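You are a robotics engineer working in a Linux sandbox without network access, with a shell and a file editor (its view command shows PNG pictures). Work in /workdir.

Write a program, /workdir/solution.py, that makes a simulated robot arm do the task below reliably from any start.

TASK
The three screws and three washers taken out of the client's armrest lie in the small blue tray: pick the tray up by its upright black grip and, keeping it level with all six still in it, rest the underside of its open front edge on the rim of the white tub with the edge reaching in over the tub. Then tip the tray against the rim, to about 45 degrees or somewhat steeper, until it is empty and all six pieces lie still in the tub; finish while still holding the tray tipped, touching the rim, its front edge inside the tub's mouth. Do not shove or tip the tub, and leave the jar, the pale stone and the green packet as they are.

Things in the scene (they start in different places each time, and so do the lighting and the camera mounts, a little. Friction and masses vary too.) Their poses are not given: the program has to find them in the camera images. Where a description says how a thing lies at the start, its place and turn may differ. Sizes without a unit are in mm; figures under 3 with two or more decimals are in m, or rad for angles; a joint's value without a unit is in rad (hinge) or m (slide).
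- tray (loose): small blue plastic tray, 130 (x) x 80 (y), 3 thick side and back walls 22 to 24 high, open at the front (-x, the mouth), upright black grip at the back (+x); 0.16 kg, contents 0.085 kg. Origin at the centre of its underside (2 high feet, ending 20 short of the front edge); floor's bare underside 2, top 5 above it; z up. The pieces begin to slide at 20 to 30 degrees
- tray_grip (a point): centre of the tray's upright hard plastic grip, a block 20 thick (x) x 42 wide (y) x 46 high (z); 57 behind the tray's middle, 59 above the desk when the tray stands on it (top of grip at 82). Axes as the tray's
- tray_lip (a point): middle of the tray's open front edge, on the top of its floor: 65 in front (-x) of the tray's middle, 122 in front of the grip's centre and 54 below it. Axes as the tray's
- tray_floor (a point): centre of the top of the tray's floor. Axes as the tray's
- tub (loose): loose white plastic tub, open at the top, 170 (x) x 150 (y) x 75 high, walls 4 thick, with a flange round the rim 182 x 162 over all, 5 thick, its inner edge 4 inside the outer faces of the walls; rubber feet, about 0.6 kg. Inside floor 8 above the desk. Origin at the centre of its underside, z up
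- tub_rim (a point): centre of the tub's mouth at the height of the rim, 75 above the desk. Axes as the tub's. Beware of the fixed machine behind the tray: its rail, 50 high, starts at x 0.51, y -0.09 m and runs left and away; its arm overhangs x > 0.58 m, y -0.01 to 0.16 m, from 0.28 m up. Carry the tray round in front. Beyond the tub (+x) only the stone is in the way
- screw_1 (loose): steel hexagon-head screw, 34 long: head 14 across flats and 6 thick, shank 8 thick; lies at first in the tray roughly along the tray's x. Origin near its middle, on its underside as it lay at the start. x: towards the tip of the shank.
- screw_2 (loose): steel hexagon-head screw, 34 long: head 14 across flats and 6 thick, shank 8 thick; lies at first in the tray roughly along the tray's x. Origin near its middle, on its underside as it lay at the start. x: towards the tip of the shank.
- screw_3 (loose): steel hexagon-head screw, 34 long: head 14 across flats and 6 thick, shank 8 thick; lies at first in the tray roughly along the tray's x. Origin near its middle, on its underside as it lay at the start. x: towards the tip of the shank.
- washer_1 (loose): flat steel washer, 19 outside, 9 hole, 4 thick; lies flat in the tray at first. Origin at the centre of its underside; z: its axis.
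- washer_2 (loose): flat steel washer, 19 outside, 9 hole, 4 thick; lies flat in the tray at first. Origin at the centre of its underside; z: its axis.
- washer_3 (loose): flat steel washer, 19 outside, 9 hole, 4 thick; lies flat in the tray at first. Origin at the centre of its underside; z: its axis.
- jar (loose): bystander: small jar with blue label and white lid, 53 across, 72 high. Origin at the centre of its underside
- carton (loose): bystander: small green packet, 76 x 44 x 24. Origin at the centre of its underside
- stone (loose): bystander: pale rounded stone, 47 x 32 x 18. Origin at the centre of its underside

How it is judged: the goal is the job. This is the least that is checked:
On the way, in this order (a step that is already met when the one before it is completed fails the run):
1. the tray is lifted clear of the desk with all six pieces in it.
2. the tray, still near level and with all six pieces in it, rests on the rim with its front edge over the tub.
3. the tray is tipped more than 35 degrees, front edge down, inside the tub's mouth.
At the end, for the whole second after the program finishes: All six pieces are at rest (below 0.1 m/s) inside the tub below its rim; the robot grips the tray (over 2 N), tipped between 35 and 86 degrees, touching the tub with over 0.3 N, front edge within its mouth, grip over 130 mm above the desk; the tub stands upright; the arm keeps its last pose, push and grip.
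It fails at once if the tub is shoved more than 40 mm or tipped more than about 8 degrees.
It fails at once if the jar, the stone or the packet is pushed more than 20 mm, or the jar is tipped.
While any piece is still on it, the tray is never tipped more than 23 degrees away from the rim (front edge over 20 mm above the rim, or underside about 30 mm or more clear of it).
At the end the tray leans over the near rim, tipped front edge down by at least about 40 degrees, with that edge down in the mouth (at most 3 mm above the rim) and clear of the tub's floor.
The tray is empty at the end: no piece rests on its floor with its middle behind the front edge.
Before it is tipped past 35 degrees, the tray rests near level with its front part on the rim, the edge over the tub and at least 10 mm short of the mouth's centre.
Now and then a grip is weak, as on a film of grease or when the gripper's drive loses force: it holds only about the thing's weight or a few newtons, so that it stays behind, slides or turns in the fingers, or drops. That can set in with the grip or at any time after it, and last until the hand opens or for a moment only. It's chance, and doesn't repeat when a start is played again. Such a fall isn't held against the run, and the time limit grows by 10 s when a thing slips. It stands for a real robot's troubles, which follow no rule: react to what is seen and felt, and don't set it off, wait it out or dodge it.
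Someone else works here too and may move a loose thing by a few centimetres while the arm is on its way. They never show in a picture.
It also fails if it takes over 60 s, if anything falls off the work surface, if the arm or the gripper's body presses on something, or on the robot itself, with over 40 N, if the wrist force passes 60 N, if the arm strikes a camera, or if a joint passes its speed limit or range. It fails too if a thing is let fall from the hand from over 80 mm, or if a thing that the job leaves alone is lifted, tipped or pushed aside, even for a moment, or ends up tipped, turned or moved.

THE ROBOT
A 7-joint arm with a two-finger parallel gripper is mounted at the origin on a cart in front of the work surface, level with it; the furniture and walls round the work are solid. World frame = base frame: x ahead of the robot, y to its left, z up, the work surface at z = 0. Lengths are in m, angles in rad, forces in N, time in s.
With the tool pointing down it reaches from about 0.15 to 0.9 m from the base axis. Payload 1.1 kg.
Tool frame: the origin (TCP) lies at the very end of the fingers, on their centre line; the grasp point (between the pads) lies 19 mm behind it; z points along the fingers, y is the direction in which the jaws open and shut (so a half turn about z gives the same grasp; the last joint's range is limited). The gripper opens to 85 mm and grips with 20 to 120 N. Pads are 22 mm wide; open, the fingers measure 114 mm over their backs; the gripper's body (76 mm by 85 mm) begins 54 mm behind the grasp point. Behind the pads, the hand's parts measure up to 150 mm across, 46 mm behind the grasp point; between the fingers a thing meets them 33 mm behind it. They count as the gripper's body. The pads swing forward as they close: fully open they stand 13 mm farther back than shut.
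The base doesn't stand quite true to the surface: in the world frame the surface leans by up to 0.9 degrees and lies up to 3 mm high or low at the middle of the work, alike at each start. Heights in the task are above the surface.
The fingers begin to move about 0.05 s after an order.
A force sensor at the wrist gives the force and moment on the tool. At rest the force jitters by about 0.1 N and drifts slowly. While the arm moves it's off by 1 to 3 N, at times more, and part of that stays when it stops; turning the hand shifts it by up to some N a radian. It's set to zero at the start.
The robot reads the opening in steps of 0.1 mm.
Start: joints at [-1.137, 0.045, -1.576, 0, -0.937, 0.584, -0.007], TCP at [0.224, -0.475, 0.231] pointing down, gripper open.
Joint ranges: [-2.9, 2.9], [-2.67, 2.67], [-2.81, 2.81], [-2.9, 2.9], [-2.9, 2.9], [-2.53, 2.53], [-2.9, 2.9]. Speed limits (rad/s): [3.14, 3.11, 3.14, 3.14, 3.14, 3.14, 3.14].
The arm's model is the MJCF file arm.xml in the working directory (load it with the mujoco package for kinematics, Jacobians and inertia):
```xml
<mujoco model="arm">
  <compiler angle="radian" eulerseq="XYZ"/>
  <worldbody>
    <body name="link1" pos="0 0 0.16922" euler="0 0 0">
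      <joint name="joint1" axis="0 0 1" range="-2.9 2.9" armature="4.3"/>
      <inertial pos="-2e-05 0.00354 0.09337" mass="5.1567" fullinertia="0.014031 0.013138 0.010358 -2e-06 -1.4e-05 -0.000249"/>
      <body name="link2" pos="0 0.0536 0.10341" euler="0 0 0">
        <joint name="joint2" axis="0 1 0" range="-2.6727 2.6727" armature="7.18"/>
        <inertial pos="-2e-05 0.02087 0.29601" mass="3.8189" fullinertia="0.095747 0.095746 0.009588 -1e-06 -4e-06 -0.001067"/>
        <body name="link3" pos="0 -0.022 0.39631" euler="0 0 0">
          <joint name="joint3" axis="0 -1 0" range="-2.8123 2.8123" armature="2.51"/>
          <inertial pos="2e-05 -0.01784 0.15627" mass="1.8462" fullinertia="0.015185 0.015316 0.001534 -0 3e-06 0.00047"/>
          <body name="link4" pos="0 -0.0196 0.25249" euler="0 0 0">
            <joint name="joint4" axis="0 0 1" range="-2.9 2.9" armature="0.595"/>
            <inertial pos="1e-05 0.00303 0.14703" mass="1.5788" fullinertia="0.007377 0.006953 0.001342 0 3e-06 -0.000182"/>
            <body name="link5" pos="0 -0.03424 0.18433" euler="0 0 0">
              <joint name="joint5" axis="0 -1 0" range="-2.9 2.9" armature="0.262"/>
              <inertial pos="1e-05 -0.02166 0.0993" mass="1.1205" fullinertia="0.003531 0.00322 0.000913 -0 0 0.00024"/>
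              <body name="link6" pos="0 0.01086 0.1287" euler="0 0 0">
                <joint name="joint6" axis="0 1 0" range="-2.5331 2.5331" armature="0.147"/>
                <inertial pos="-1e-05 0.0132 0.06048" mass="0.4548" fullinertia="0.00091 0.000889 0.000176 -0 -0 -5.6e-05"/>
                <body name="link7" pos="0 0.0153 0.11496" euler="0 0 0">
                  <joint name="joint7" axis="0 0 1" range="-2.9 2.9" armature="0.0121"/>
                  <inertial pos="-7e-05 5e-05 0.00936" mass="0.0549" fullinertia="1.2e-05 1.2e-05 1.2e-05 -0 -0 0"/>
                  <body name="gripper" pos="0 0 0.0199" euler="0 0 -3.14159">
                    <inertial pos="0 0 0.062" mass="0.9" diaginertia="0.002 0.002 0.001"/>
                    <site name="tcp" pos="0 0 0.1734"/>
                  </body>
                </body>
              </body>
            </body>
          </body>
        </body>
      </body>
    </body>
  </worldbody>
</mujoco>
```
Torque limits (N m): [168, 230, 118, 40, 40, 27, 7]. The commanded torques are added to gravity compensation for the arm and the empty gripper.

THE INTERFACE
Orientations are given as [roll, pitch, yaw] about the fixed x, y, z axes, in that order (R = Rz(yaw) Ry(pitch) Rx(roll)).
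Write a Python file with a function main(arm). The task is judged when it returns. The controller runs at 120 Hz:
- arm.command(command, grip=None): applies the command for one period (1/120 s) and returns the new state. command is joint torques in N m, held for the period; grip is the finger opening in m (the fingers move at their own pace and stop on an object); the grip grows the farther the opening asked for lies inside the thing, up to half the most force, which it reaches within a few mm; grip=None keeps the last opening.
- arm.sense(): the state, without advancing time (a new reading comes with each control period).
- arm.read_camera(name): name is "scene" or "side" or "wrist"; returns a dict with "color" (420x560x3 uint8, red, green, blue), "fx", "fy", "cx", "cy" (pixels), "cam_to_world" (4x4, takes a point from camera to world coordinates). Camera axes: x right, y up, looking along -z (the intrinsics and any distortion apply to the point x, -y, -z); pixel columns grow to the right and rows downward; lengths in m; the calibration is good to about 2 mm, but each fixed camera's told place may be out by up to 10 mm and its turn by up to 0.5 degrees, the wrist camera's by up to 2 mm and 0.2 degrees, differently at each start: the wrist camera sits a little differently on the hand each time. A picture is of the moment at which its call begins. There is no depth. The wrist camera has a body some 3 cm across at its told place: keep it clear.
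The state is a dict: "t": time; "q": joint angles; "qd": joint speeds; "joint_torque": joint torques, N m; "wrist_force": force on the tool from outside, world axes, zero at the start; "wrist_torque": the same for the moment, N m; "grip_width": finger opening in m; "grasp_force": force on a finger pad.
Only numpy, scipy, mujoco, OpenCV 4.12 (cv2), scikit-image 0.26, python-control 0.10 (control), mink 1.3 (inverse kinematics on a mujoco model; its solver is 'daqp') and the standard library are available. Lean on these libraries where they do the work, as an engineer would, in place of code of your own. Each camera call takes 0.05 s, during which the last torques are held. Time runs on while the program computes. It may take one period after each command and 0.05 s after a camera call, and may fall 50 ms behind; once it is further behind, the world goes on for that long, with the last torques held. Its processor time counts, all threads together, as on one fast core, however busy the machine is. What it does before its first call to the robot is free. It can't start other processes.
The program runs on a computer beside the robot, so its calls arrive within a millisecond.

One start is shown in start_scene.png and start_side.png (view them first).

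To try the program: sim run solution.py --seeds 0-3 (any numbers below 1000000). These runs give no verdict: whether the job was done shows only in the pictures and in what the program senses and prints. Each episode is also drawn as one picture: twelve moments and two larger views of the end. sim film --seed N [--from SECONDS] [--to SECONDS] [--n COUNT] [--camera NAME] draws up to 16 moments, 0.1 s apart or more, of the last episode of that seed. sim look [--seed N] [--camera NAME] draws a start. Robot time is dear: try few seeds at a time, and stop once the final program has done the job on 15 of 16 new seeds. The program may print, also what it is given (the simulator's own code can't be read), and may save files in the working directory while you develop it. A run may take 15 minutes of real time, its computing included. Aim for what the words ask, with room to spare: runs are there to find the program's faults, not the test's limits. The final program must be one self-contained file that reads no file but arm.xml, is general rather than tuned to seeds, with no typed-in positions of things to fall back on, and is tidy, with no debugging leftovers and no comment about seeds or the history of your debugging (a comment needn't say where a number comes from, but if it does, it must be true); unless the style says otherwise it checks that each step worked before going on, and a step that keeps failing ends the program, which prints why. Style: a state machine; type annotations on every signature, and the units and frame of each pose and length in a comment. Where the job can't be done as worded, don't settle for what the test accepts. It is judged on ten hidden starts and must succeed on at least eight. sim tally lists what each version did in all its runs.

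View /workdir/start_scene.png

View /workdir/start_side.png

```bash
cd /workdir; ls -la; sim --help; cat arm.xml | head -5; nproc; python -V
```

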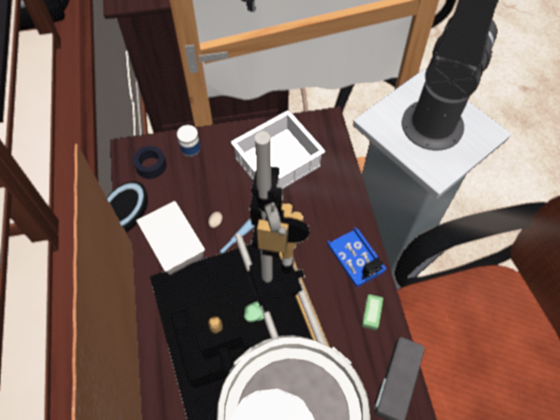

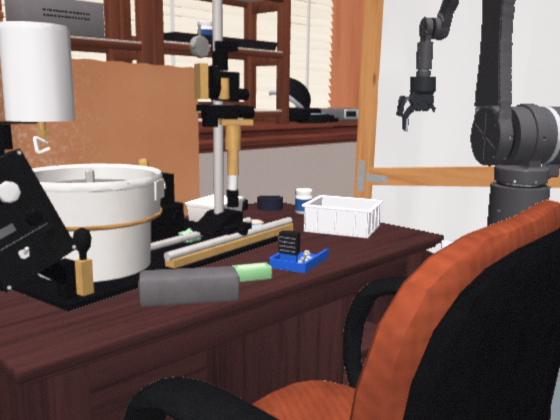

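```text
total 664
drwxr-xr-x  3 agent agent   4096 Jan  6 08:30 .
drwxr-xr-x 23 root  root    4096 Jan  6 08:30 ..
-rw-r--r--  1 agent agent   2405 Jan  1  1970 arm.xml
drwxr-xr-x  2 agent agent   4096 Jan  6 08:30 pics
-rw-r--r--  1 agent agent 321852 Jan  1  1970 start_scene.png
-rw-r--r--  1 agent agent 338218 Jan  1  1970 start_side.png
usage: sim [-h] {run,look,film,tally} ...

positional arguments:
  {run,look,film,tally}

options:
  -h, --help            show this help message and exit
<mujoco model="arm">
  <compiler angle="radian" eulerseq="XYZ"/>
  <worldbody>
    <body name="link1" pos="0 0 0.16922" euler="0 0 0">
      <joint name="joint1" axis="0 0 1" range="-2.9 2.9" armature="4.3"/>
4
Python 3.13.15
```

```bash
cd /workdir; for c in run look film tally; do sim $c --help; done; ls pics; sim tally
```

```bash
cd /workdir; for s in 1 2 3 4 5 6; do sim look --seed $s --camera scene; done; sim look --seed 1 --camera wrist; ls pics
```

```text
usage: sim run [-h] [--seeds SEEDS] [--film] program

positional arguments:
  program

options:
  -h, --help     show this help message and exit
  --seeds SEEDS
  --film
usage: sim look [-h] [--seed SEED] [--camera CAMERA]

options:
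  -h, --help       show this help message and exit
  --seed SEED
  --camera CAMERA
usage: sim film [-h] [--seed SEED] [--from START] [--to STOP] [--n N]
                [--camera CAMERA]

options:
  -h, --help       show this help message and exit
  --seed SEED
  --from START
  --to STOP
  --n N
  --camera CAMERA
usage: sim tally [-h] [program]

positional arguments:
  program

options:
  -h, --help  show this help message and exit
no runs yet
```

```text
picture: /workdir/pics/look_1.png
picture: /workdir/pics/look_2.png
picture: /workdir/pics/look_3.png
picture: /workdir/pics/look_4.png
picture: /workdir/pics/look_5.png
picture: /workdir/pics/look_6.png
picture: /workdir/pics/look_7.png
look_1.png
look_2.png
look_3.png
look_4.png
look_5.png
look_6.png
look_7.png
```

```bash
cd /workdir; python -c "
import cv2,numpy as np
im=[cv2.imread(f'pics/look_{i}.png') for i in range(1,8)]
print([i.shape for i in im])
cv2.imwrite('m.png',np.vstack([np.hstack(im[:3]),np.hstack(im[3:6])]))"
```

View /workdir/m.png

View /workdir/pics/look_7.png

```text
[(420, 560, 3), (420, 560, 3), (420, 560, 3), (420, 560, 3), (420, 560, 3), (420, 560, 3), (420, 560, 3)]
```

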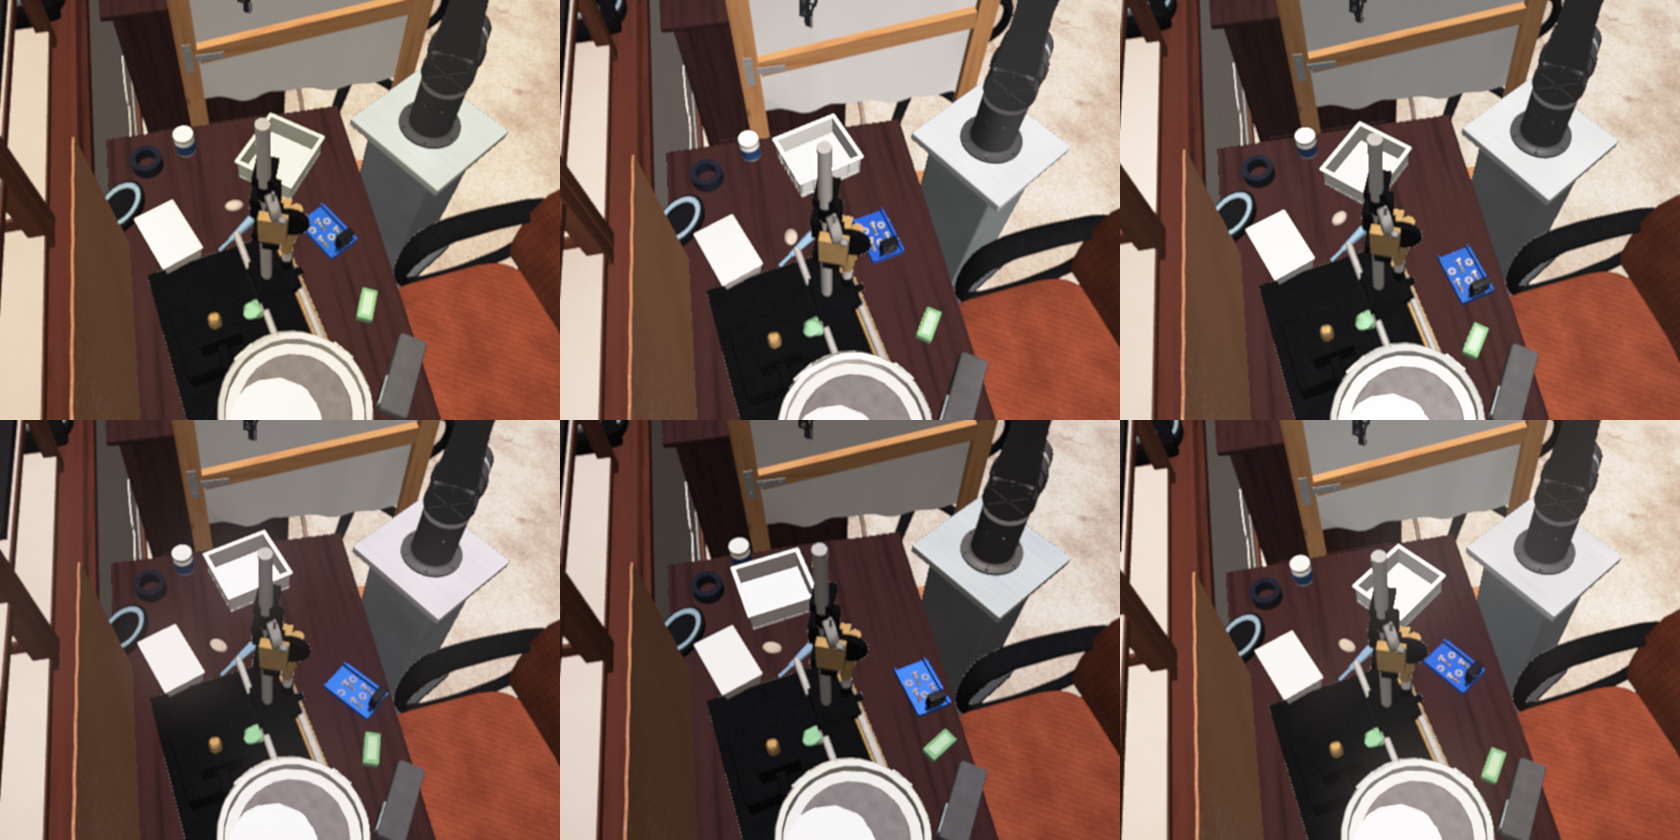

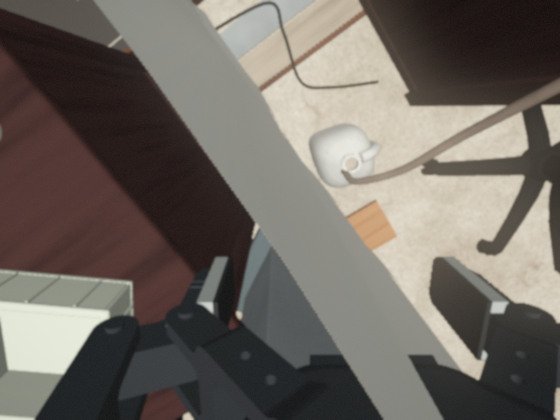

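```bash
cd /workdir; mkdir -p dev; cat > dev/p0.py <<'E'
import numpy as np, pickle
def main(arm):
    s=arm.sense(); print(s)
    d={}
    for n in ("scene","side","wrist"):
        c=arm.read_camera(n); d[n]=c
        print(n,{k:(np.round(v,4) if k!='color' else 0) for k,v in c.items()})
    d['s']=s
    pickle.dump(d,open('dev/p0.pkl','wb'))
E
sim run dev/p0.py --seeds 1; ls dev pics
```

```text
seed 1: ran (1.45 s)
  peaks (forces smoothed over 0.04 s; joint_speed as a share of its limit): {'wrist_N': 0.08, 'joint_speed': 0.0}
  printed:
    {'t': 0.0, 'q': array([-1.13649743e+00,  4.52111229e-02, -1.57653379e+00,  5.24298406e-05,
           -9.36915956e-01,  5.84412463e-01, -7.51274888e-03]), 'qd': array([-1.67826622e-03, -8.94348438e-05,  2.10298523e-03,  1.62353336e-03,
            1.16803086e-03,  1.52690080e-03,  8.56062117e-04]), 'joint_torque': array([ 1.29469332e-01, -2.31207175e+01,  2.13633141e+01, -6.56659872e-01,
            1.50329828e+00,  1.93302408e-02,  6.47536863e-03]), 'wrist_force': array([0., 0., 0.]), 'wrist_torque': array([ 0.00354177, -0.00810342,  0.00239748]), 'grasp_force': 0.0, 'grip_width': 0.085376}
    scene {'color': 0, 'fx': np.float64(552.4202), 'fy': np.float64(552.4202), 'cx': np.float64(272.5011), 'cy': np.float64(211.7156), 'cam_to_world': array([[-0.7573, -0.5636,  0.33  ,  0.9793],
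           [ 0.6531, -0.6512,  0.3866,  0.469 ],
           [-0.003 ,  0.5083,  0.8612,  1.1916],
           [ 0.    ,  0.    ,  0.    ,  1.    ]])}
    side {'color': 0, 'fx': np.float64(563.9362), 'fy': np.float64(563.9362), 'cx': np.float64(282.5872), 'cy': np.float64(210.9871), 'cam_to_world': array([[-0.9772,  0.0382, -0.2089,  0.2089],
           [-0.2123, -0.1897,  0.9586,  1.2901],
           [-0.003 ,  0.9811,  0.1935,  0.3388],
           [ 0.    ,  0.    ,  0.    ,  1.    ]])}
    wrist {'color': 0, 'fx': np.float64(329.3668), 'fy': np.float64(329.3668), 'cx': np.float64(278.1467), 'cy': np.float64(202.0501), 'cam_to_world': array([[-9.039e-01,  4.115e-01,  1.172e-01,  2.759e-01],
           [-4.278e-01, -8.695e-01, -2.469e-01, -5.261e-01],
           [ 3.000e-04, -2.733e-01,  9.619e-01,  3.744e-01],
           [ 0.000e+00,  0.000e+00,  0.000e+00,  1.000e+00]])}
1 run
dev:
p0.pkl
p0.py

pics:
look_1.png
look_2.png
look_3.png
look_4.png
look_5.png
look_6.png
look_7.png
```

```bash
cd /workdir; cat > dev/u.py <<'E'
import numpy as np, mujoco, cv2, pickle
np.set_printoptions(precision=4,suppress=True,linewidth=150)
m=mujoco.MjModel.from_xml_path('/workdir/arm.xml'); d=mujoco.MjData(m)
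def fk(q):
    d.qpos[:]=q; mujoco.mj_kinematics(m,d); T=np.eye(4); T[:3,:3]=d.site_xmat[0].reshape(3,3); T[:3,3]=d.site_xpos[0]; return T
def proj(c,P):
    T=np.linalg.inv(c['cam_to_world']); p=P@T[:3,:3].T+T[:3,3]
    return np.stack([c['cx']+c['fx']*p[...,0]/-p[...,2], c['cy']-c['fy']*p[...,1]/-p[...,2]],-1)
def ortho(c,z,x0=-0.1,x1=1.0,y0=-0.7,y1=0.6,r=0.0013):
    xs=np.arange(x1,x0,-r); ys=np.arange(y1,y0,-r)
    X,Y=np.meshgrid(xs,ys,indexing='ij'); uv=proj(c,np.stack([X,Y,np.full_like(X,z)],-1)).astype('f4')
    im=cv2.remap(np.ascontiguousarray(c['color'][...,::-1]),uv[...,0],uv[...,1],cv2.INTER_CUBIC)
    for x in np.arange(np.ceil(x0*10)/10,x1,.1):
        i=int((x1-x)/r); cv2.line(im,(0,i),(9999,i),(0,255,255),1); cv2.putText(im,f'{x:.1f}',(0,i),0,.5,(0,255,0))
    for y in np.arange(np.ceil(y0*10)/10,y1,.1):
        i=int((y1-y)/r); cv2.line(im,(i,0),(i,9999),(0,255,255),1); cv2.putText(im,f'{y:.1f}',(i,15),0,.5,(0,255,0))
    return im
E
python -c "
import sys; sys.path.insert(0,'dev')
from u import *
D=pickle.load(open('dev/p0.pkl','rb'))
T=fk(D['s']['q']); print(T); print(np.linalg.inv(T)@D['wrist']['cam_to_world'])
print(d.xpos)
cv2.imwrite('m.png',ortho(D['scene'],0))
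cv2.imwrite('m2.png',cv2.resize(D['side']['color'][...,::-1],None,fx=2,fy=2))
"
```

View /workdir/m.png

View /workdir/m2.png

```text
[[ 0.4276 -0.904  -0.0006  0.2243]
 [-0.904  -0.4276  0.0014 -0.4742]
 [-0.0015 -0.0001 -1.      0.2306]
 [ 0.      0.      0.      1.    ]]
[[ 0.0003  0.9623  0.2719  0.0688]
 [ 1.     -0.0002 -0.0005 -0.0245]
 [-0.0004  0.2719 -0.9623 -0.1439]
 [ 0.      0.      0.      1.    ]]
[[ 0.      0.      0.    ]
 [ 0.      0.      0.1692]
 [ 0.0486  0.0226  0.2726]
 [ 0.0362 -0.003   0.6685]
 [ 0.1245 -0.24    0.6557]
 [ 0.1709 -0.4214  0.6463]
 [ 0.2106 -0.4811  0.5388]
 [ 0.2244 -0.4745  0.4239]
 [ 0.2244 -0.4744  0.404 ]]
```

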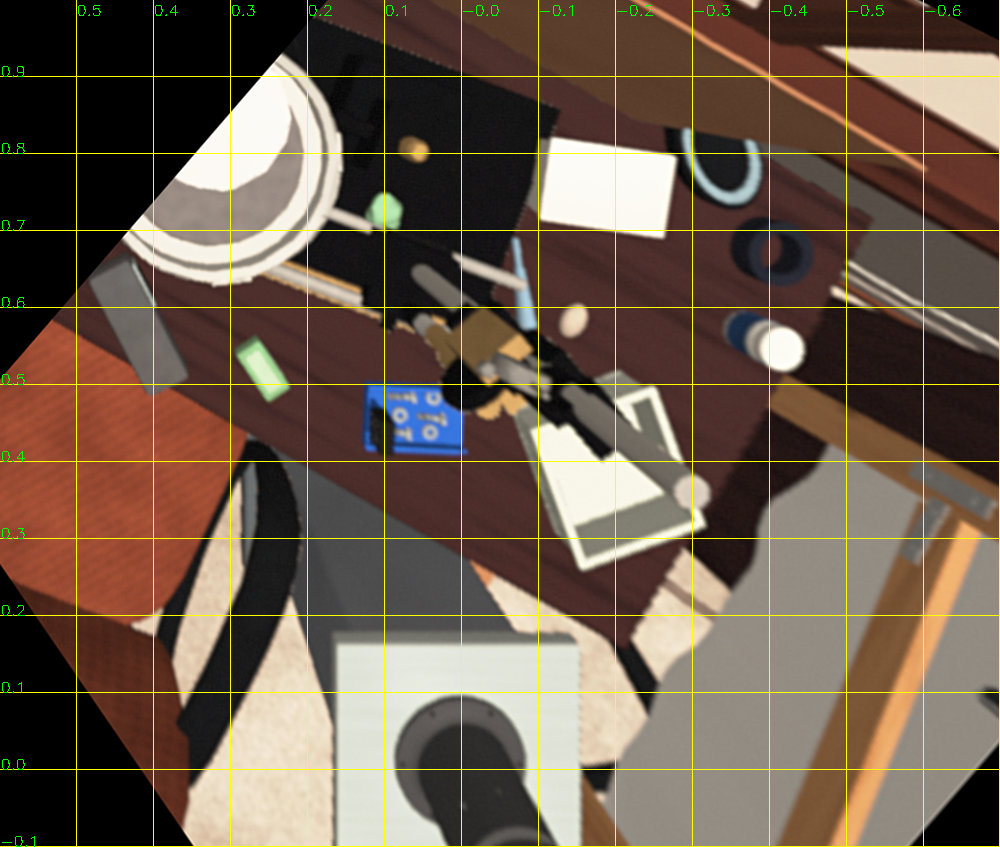

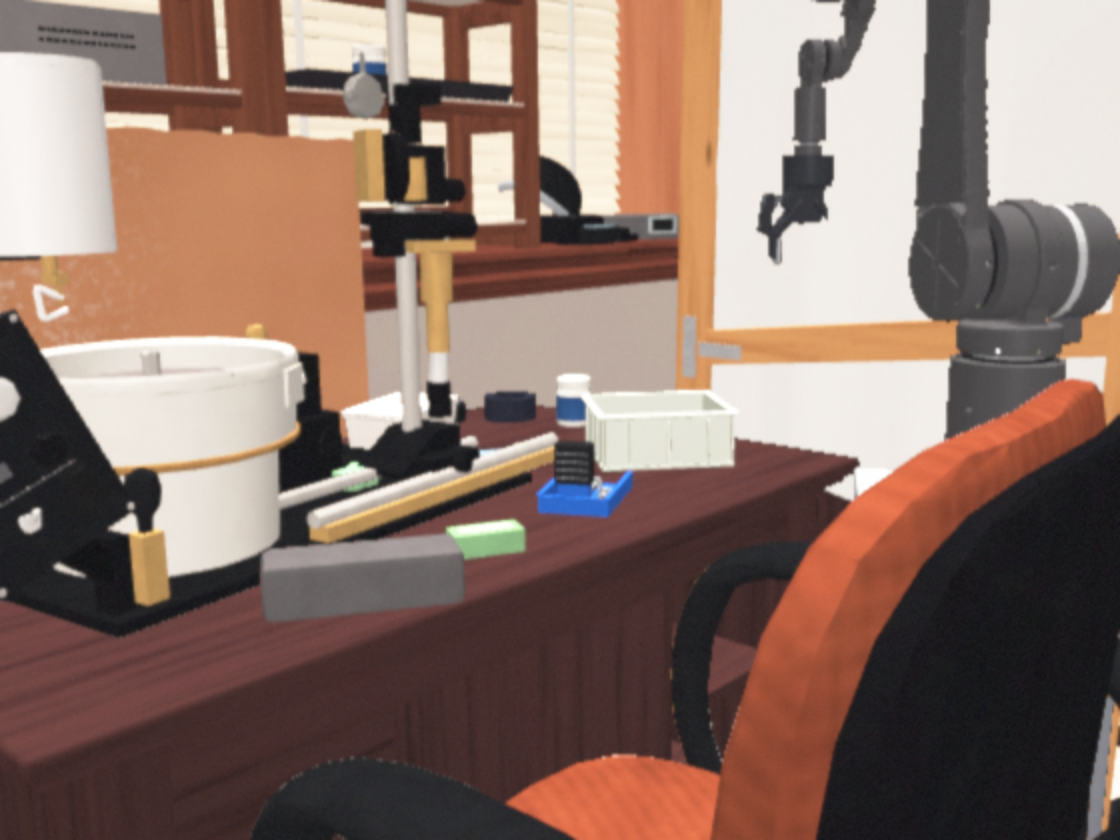

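```bash
cd /workdir; rm pics/*; for s in 2 3 4 5 6; do sim look --seed $s --camera wrist >/dev/null; done; ls pics; python -c "
import cv2,numpy as np,pickle,glob
im=[cv2.imread(f) for f in sorted(glob.glob('pics/look*'))]
im=[pickle.load(open('dev/p0.pkl','rb'))['wrist']['color'][...,::-1]]+im
cv2.imwrite('m.png',np.vstack([np.hstack(im[:3]),np.hstack(im[3:6])]))"
```

View /workdir/m.png

```text
look_10.png
look_11.png
look_12.png
look_8.png
look_9.png
```

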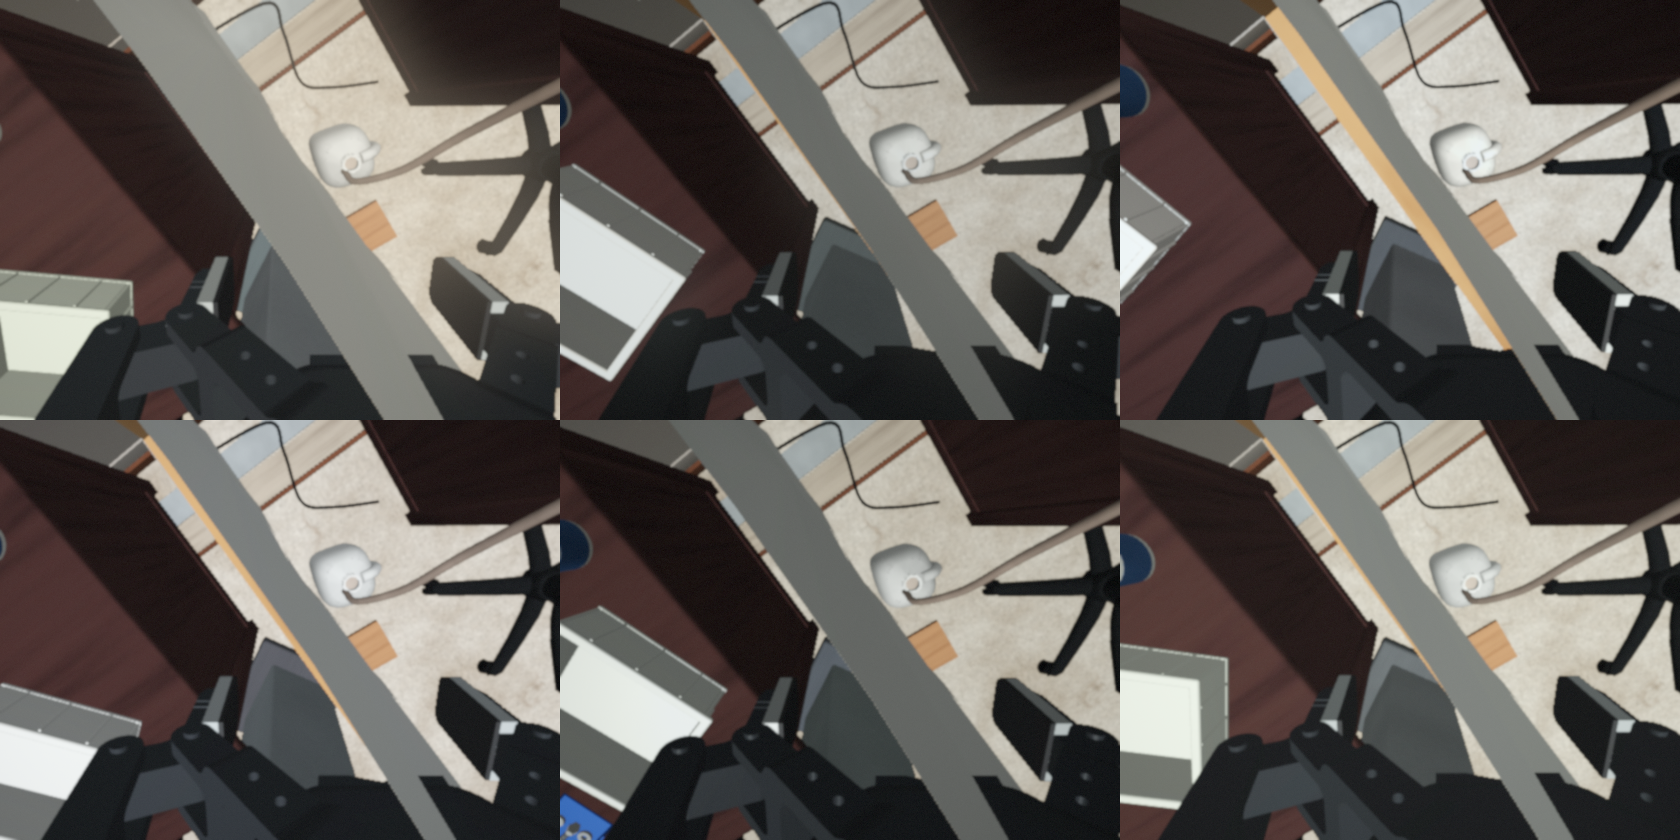

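```bash
cd /workdir; cat > dev/p1.py <<'E'
import numpy as np, pickle, mujoco, mink, cv2, time
from scipy.spatial.transform import Rotation as Rot
DT=1/120
model=mujoco.MjModel.from_xml_path('arm.xml'); model.opt.gravity[:]=0
data=mujoco.MjData(model)
cfg=mink.Configuration(model)
task=mink.FrameTask('tcp','site',1.0,0.5,lm_damping=1e-3)
post=mink.PostureTask(model,cost=[1e-3]*7)
KP=np.array([2500,3000,1500,500,400,200,25.]); KD=np.array([170,230,90,22,14,6,0.55])
def down(yaw,p):
    T=np.eye(4); T[:3,:3]=Rot.from_euler('xyz',[np.pi,0,yaw]).as_matrix(); T[:3,3]=p; return T
class R:
    def __init__(s,arm):
        s.arm=arm; s.s=arm.sense(); s.q=s.s['q'].copy(); s.qd=np.zeros(7); cfg.update(s.q); s.T=cfg.get_transform_frame_to_world('tcp','site').as_matrix(); s.I=np.zeros(7); s.log=[]; s.grip=0.085; s.pics=[]
    def step(s,T):
        task.set_target(mink.SE3.from_matrix(T)); post.set_target(cfg.q)
        for _ in range(2):
            cfg.integrate_inplace(mink.solve_ik(cfg,[task,post],DT,'daqp',damping=1e-9),DT)
        q=cfg.q; qd=(q-s.q)/DT; qdd=(qd-s.qd)/DT
        data.qpos[:]=s.s['q']; data.qvel[:]=qd; data.qacc[:]=qdd; mujoco.mj_inverse(model,data)
        e=s.q-s.s['q']; s.I+=KP*e*DT*4
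        ff=data.qfrc_inverse.copy()
        tau=ff+KP*e+KD*((qd+s.qd)/2-s.s['qd'])+s.I
        s.log.append(dict(s.s,qr=s.q.copy(),qdr=qd,tau=tau,ff=ff))
        s.q=q; s.qd=qd; s.T=T; s.s=s.arm.command(tau,s.grip)
    def move(s,T,dur):
        A=s.T.copy(); rv=Rot.from_matrix(T[:3,:3]@A[:3,:3].T).as_rotvec(); n=int(dur/DT)
        for i in range(1,n+1):
            u=i/n; u=u**3*(10-15*u+6*u*u); X=np.eye(4); X[:3,:3]=Rot.from_rotvec(rv*u).as_matrix()@A[:3,:3]; X[:3,3]=A[:3,3]*(1-u)+T[:3,3]*u; s.step(X)
    def hold(s,d):
        for i in range(int(d/DT)): s.step(s.T)
    def pic(s,names=('wrist',)):
        s.hold(.25)
        for n in names:
            c=s.arm.read_camera(n); c['q']=s.s['q']; c['name']=n; s.pics.append(c); s.s=s.arm.sense(); s.hold(.05)
def main(arm):
    r=R(arm)
    r.move(down(-0.9,[0.28,-0.33,0.27]),1.2)
    r.move(down(-0.3,[0.36,-0.18,0.28]),1.2); r.pic(('wrist','scene','side'))
    r.move(down(0,[0.37,0.08,0.20]),1.5); r.pic()
    r.move(down(0,[0.455,0.117,0.11]),1.2); r.pic(('wrist','scene','side'))
    r.move(down(0,[0.40,0.0,0.25]),1.2); r.hold(.5)
    T=r.T.copy(); T[:3,:3]=Rot.from_euler('x',0.9).as_matrix()@T[:3,:3]; T[:3,3]=[0.40,-0.06,0.22]
    r.move(T,3); r.hold(1); r.pic(('wrist','scene','side'))
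    pickle.dump((r.log,r.pics),open('dev/p1.pkl','wb'))
E
sim run dev/p1.py --seeds 1; python -c "
import sys; sys.path.insert(0,'dev')
from u import *
L,P=pickle.load(open('dev/p1.pkl','rb'))
im=[p['color'][...,::-1] for p in P]; im+=[im[0]*0]*2
cv2.imwrite('m.png',np.vstack([np.hstack(im[i:i+3]) for i in (0,3,6,9)]))"; python -c "import matplotlib"
```

View /workdir/m.png

```text
seed 1: ran (14.15 s, 0.05 s of it while the program computed)
  peaks (forces smoothed over 0.04 s; joint_speed as a share of its limit): {'wrist_N': 1.04, 'joint_speed': 0.28}
seed 1 drawn, picture: /workdir/pics/film_2_1.png
1 run
```

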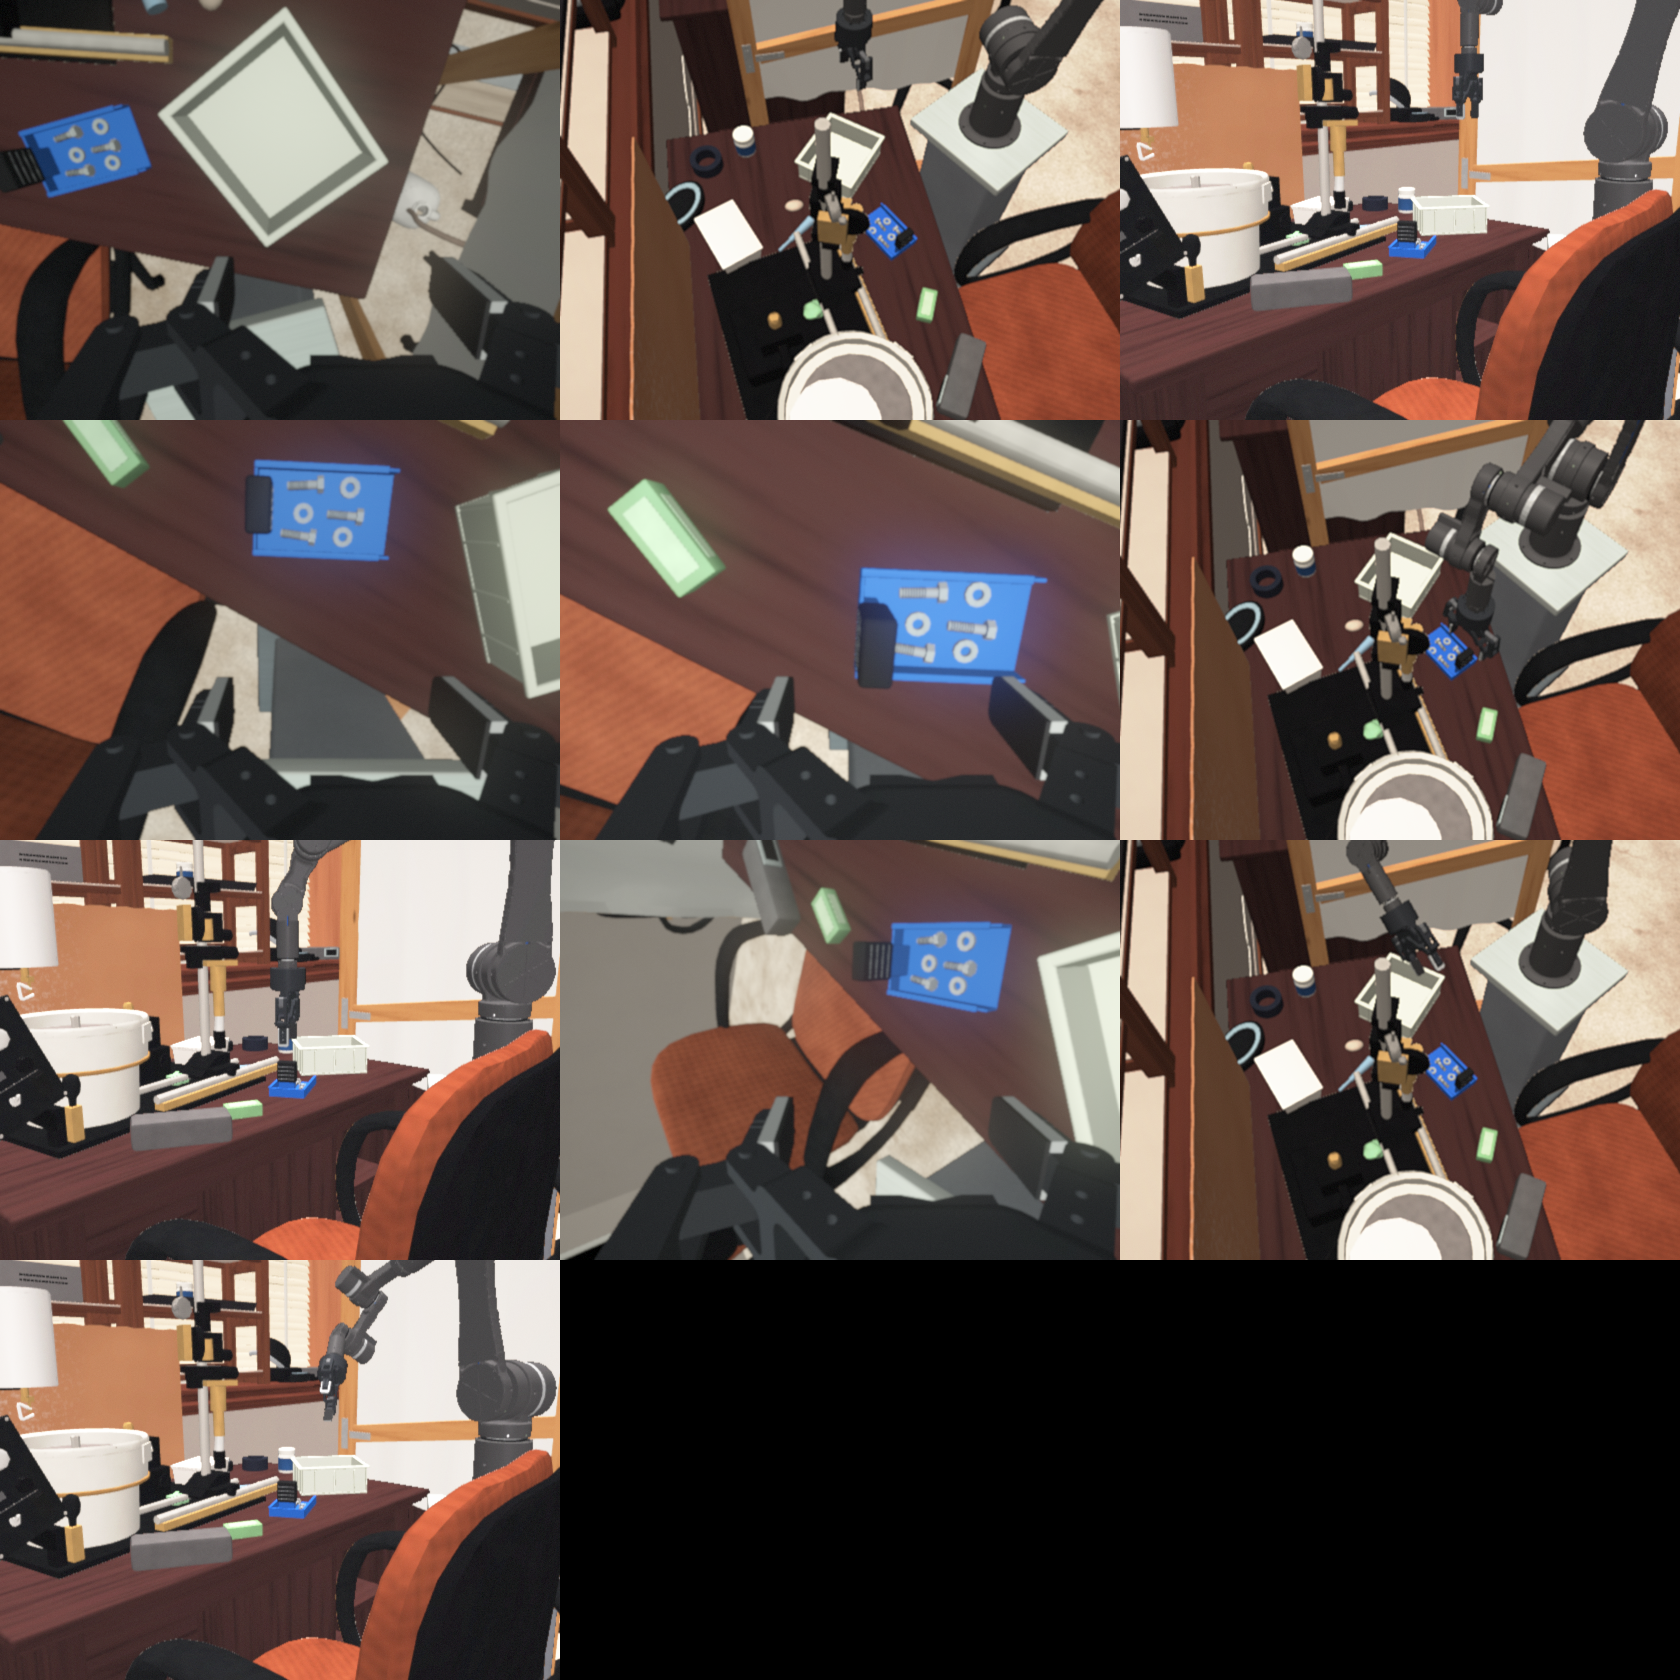

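```bash
cd /workdir; cat > dev/plot.py <<'E'
import sys; sys.path.insert(0,'dev')
from u import *
import matplotlib; matplotlib.use('Agg'); import matplotlib.pyplot as plt
L,P=pickle.load(open(sys.argv[1],'rb'))[:2]
g=lambda k:np.array([l[k] for l in L]); t=g('t')
e=np.array([fk(l['q'])[:3,3]-fk(l['qr'])[:3,3] for l in L])*1e3
f,a=plt.subplots(7,1,figsize=(16,16),sharex=True)
for x,(n,v) in zip(a,[('e mm',e),('qe',g('qr')-g('q')),('qd',g('qd')),('tau-ff',g('tau')-g('ff')),('F',g('wrist_force')),('M',g('wrist_torque')),('q',g('q'))]):
    x.plot(t,v,lw=.8); x.set_title(n); x.grid(); x.legend(range(1,8),ncol=7)
plt.tight_layout(); plt.savefig('m2.png',dpi=90)
E
python dev/plot.py dev/p1.pkl; python -c "
import sys; sys.path.insert(0,'dev')
from u import *
L,P=pickle.load(open('dev/p1.pkl','rb'))
z=lambda i,x,y:cv2.resize(P[i]['color'][y:y+150,x:x+220,::-1],None,fx=4,fy=4,interpolation=cv2.INTER_CUBIC)
cv2.imwrite('m.png',np.vstack([np.hstack([z(4,280,130),z(3,210,10)]),np.hstack([z(7,270,50),z(0,0,80)])]))
for p in P:
  if p['name']=='wrist': print((np.linalg.inv(fk(p['q']))@p['cam_to_world'])[:3].ravel())
"
```

View /workdir/m.png

View /workdir/m2.png

```text
[ 0.0003  0.9623  0.2719  0.0688  1.     -0.0002 -0.0005 -0.0245 -0.0005  0.2719 -0.9623 -0.1439]
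[ 0.0003  0.9623  0.2719  0.0688  1.     -0.0002 -0.0005 -0.0245 -0.0005  0.2719 -0.9623 -0.1439]
[ 0.0003  0.9623  0.2719  0.0688  1.     -0.0002 -0.0005 -0.0245 -0.0004  0.2719 -0.9623 -0.1439]
[ 0.0003  0.9623  0.2719  0.0688  1.     -0.0002 -0.0005 -0.0245 -0.0005  0.2719 -0.9623 -0.1439]
```

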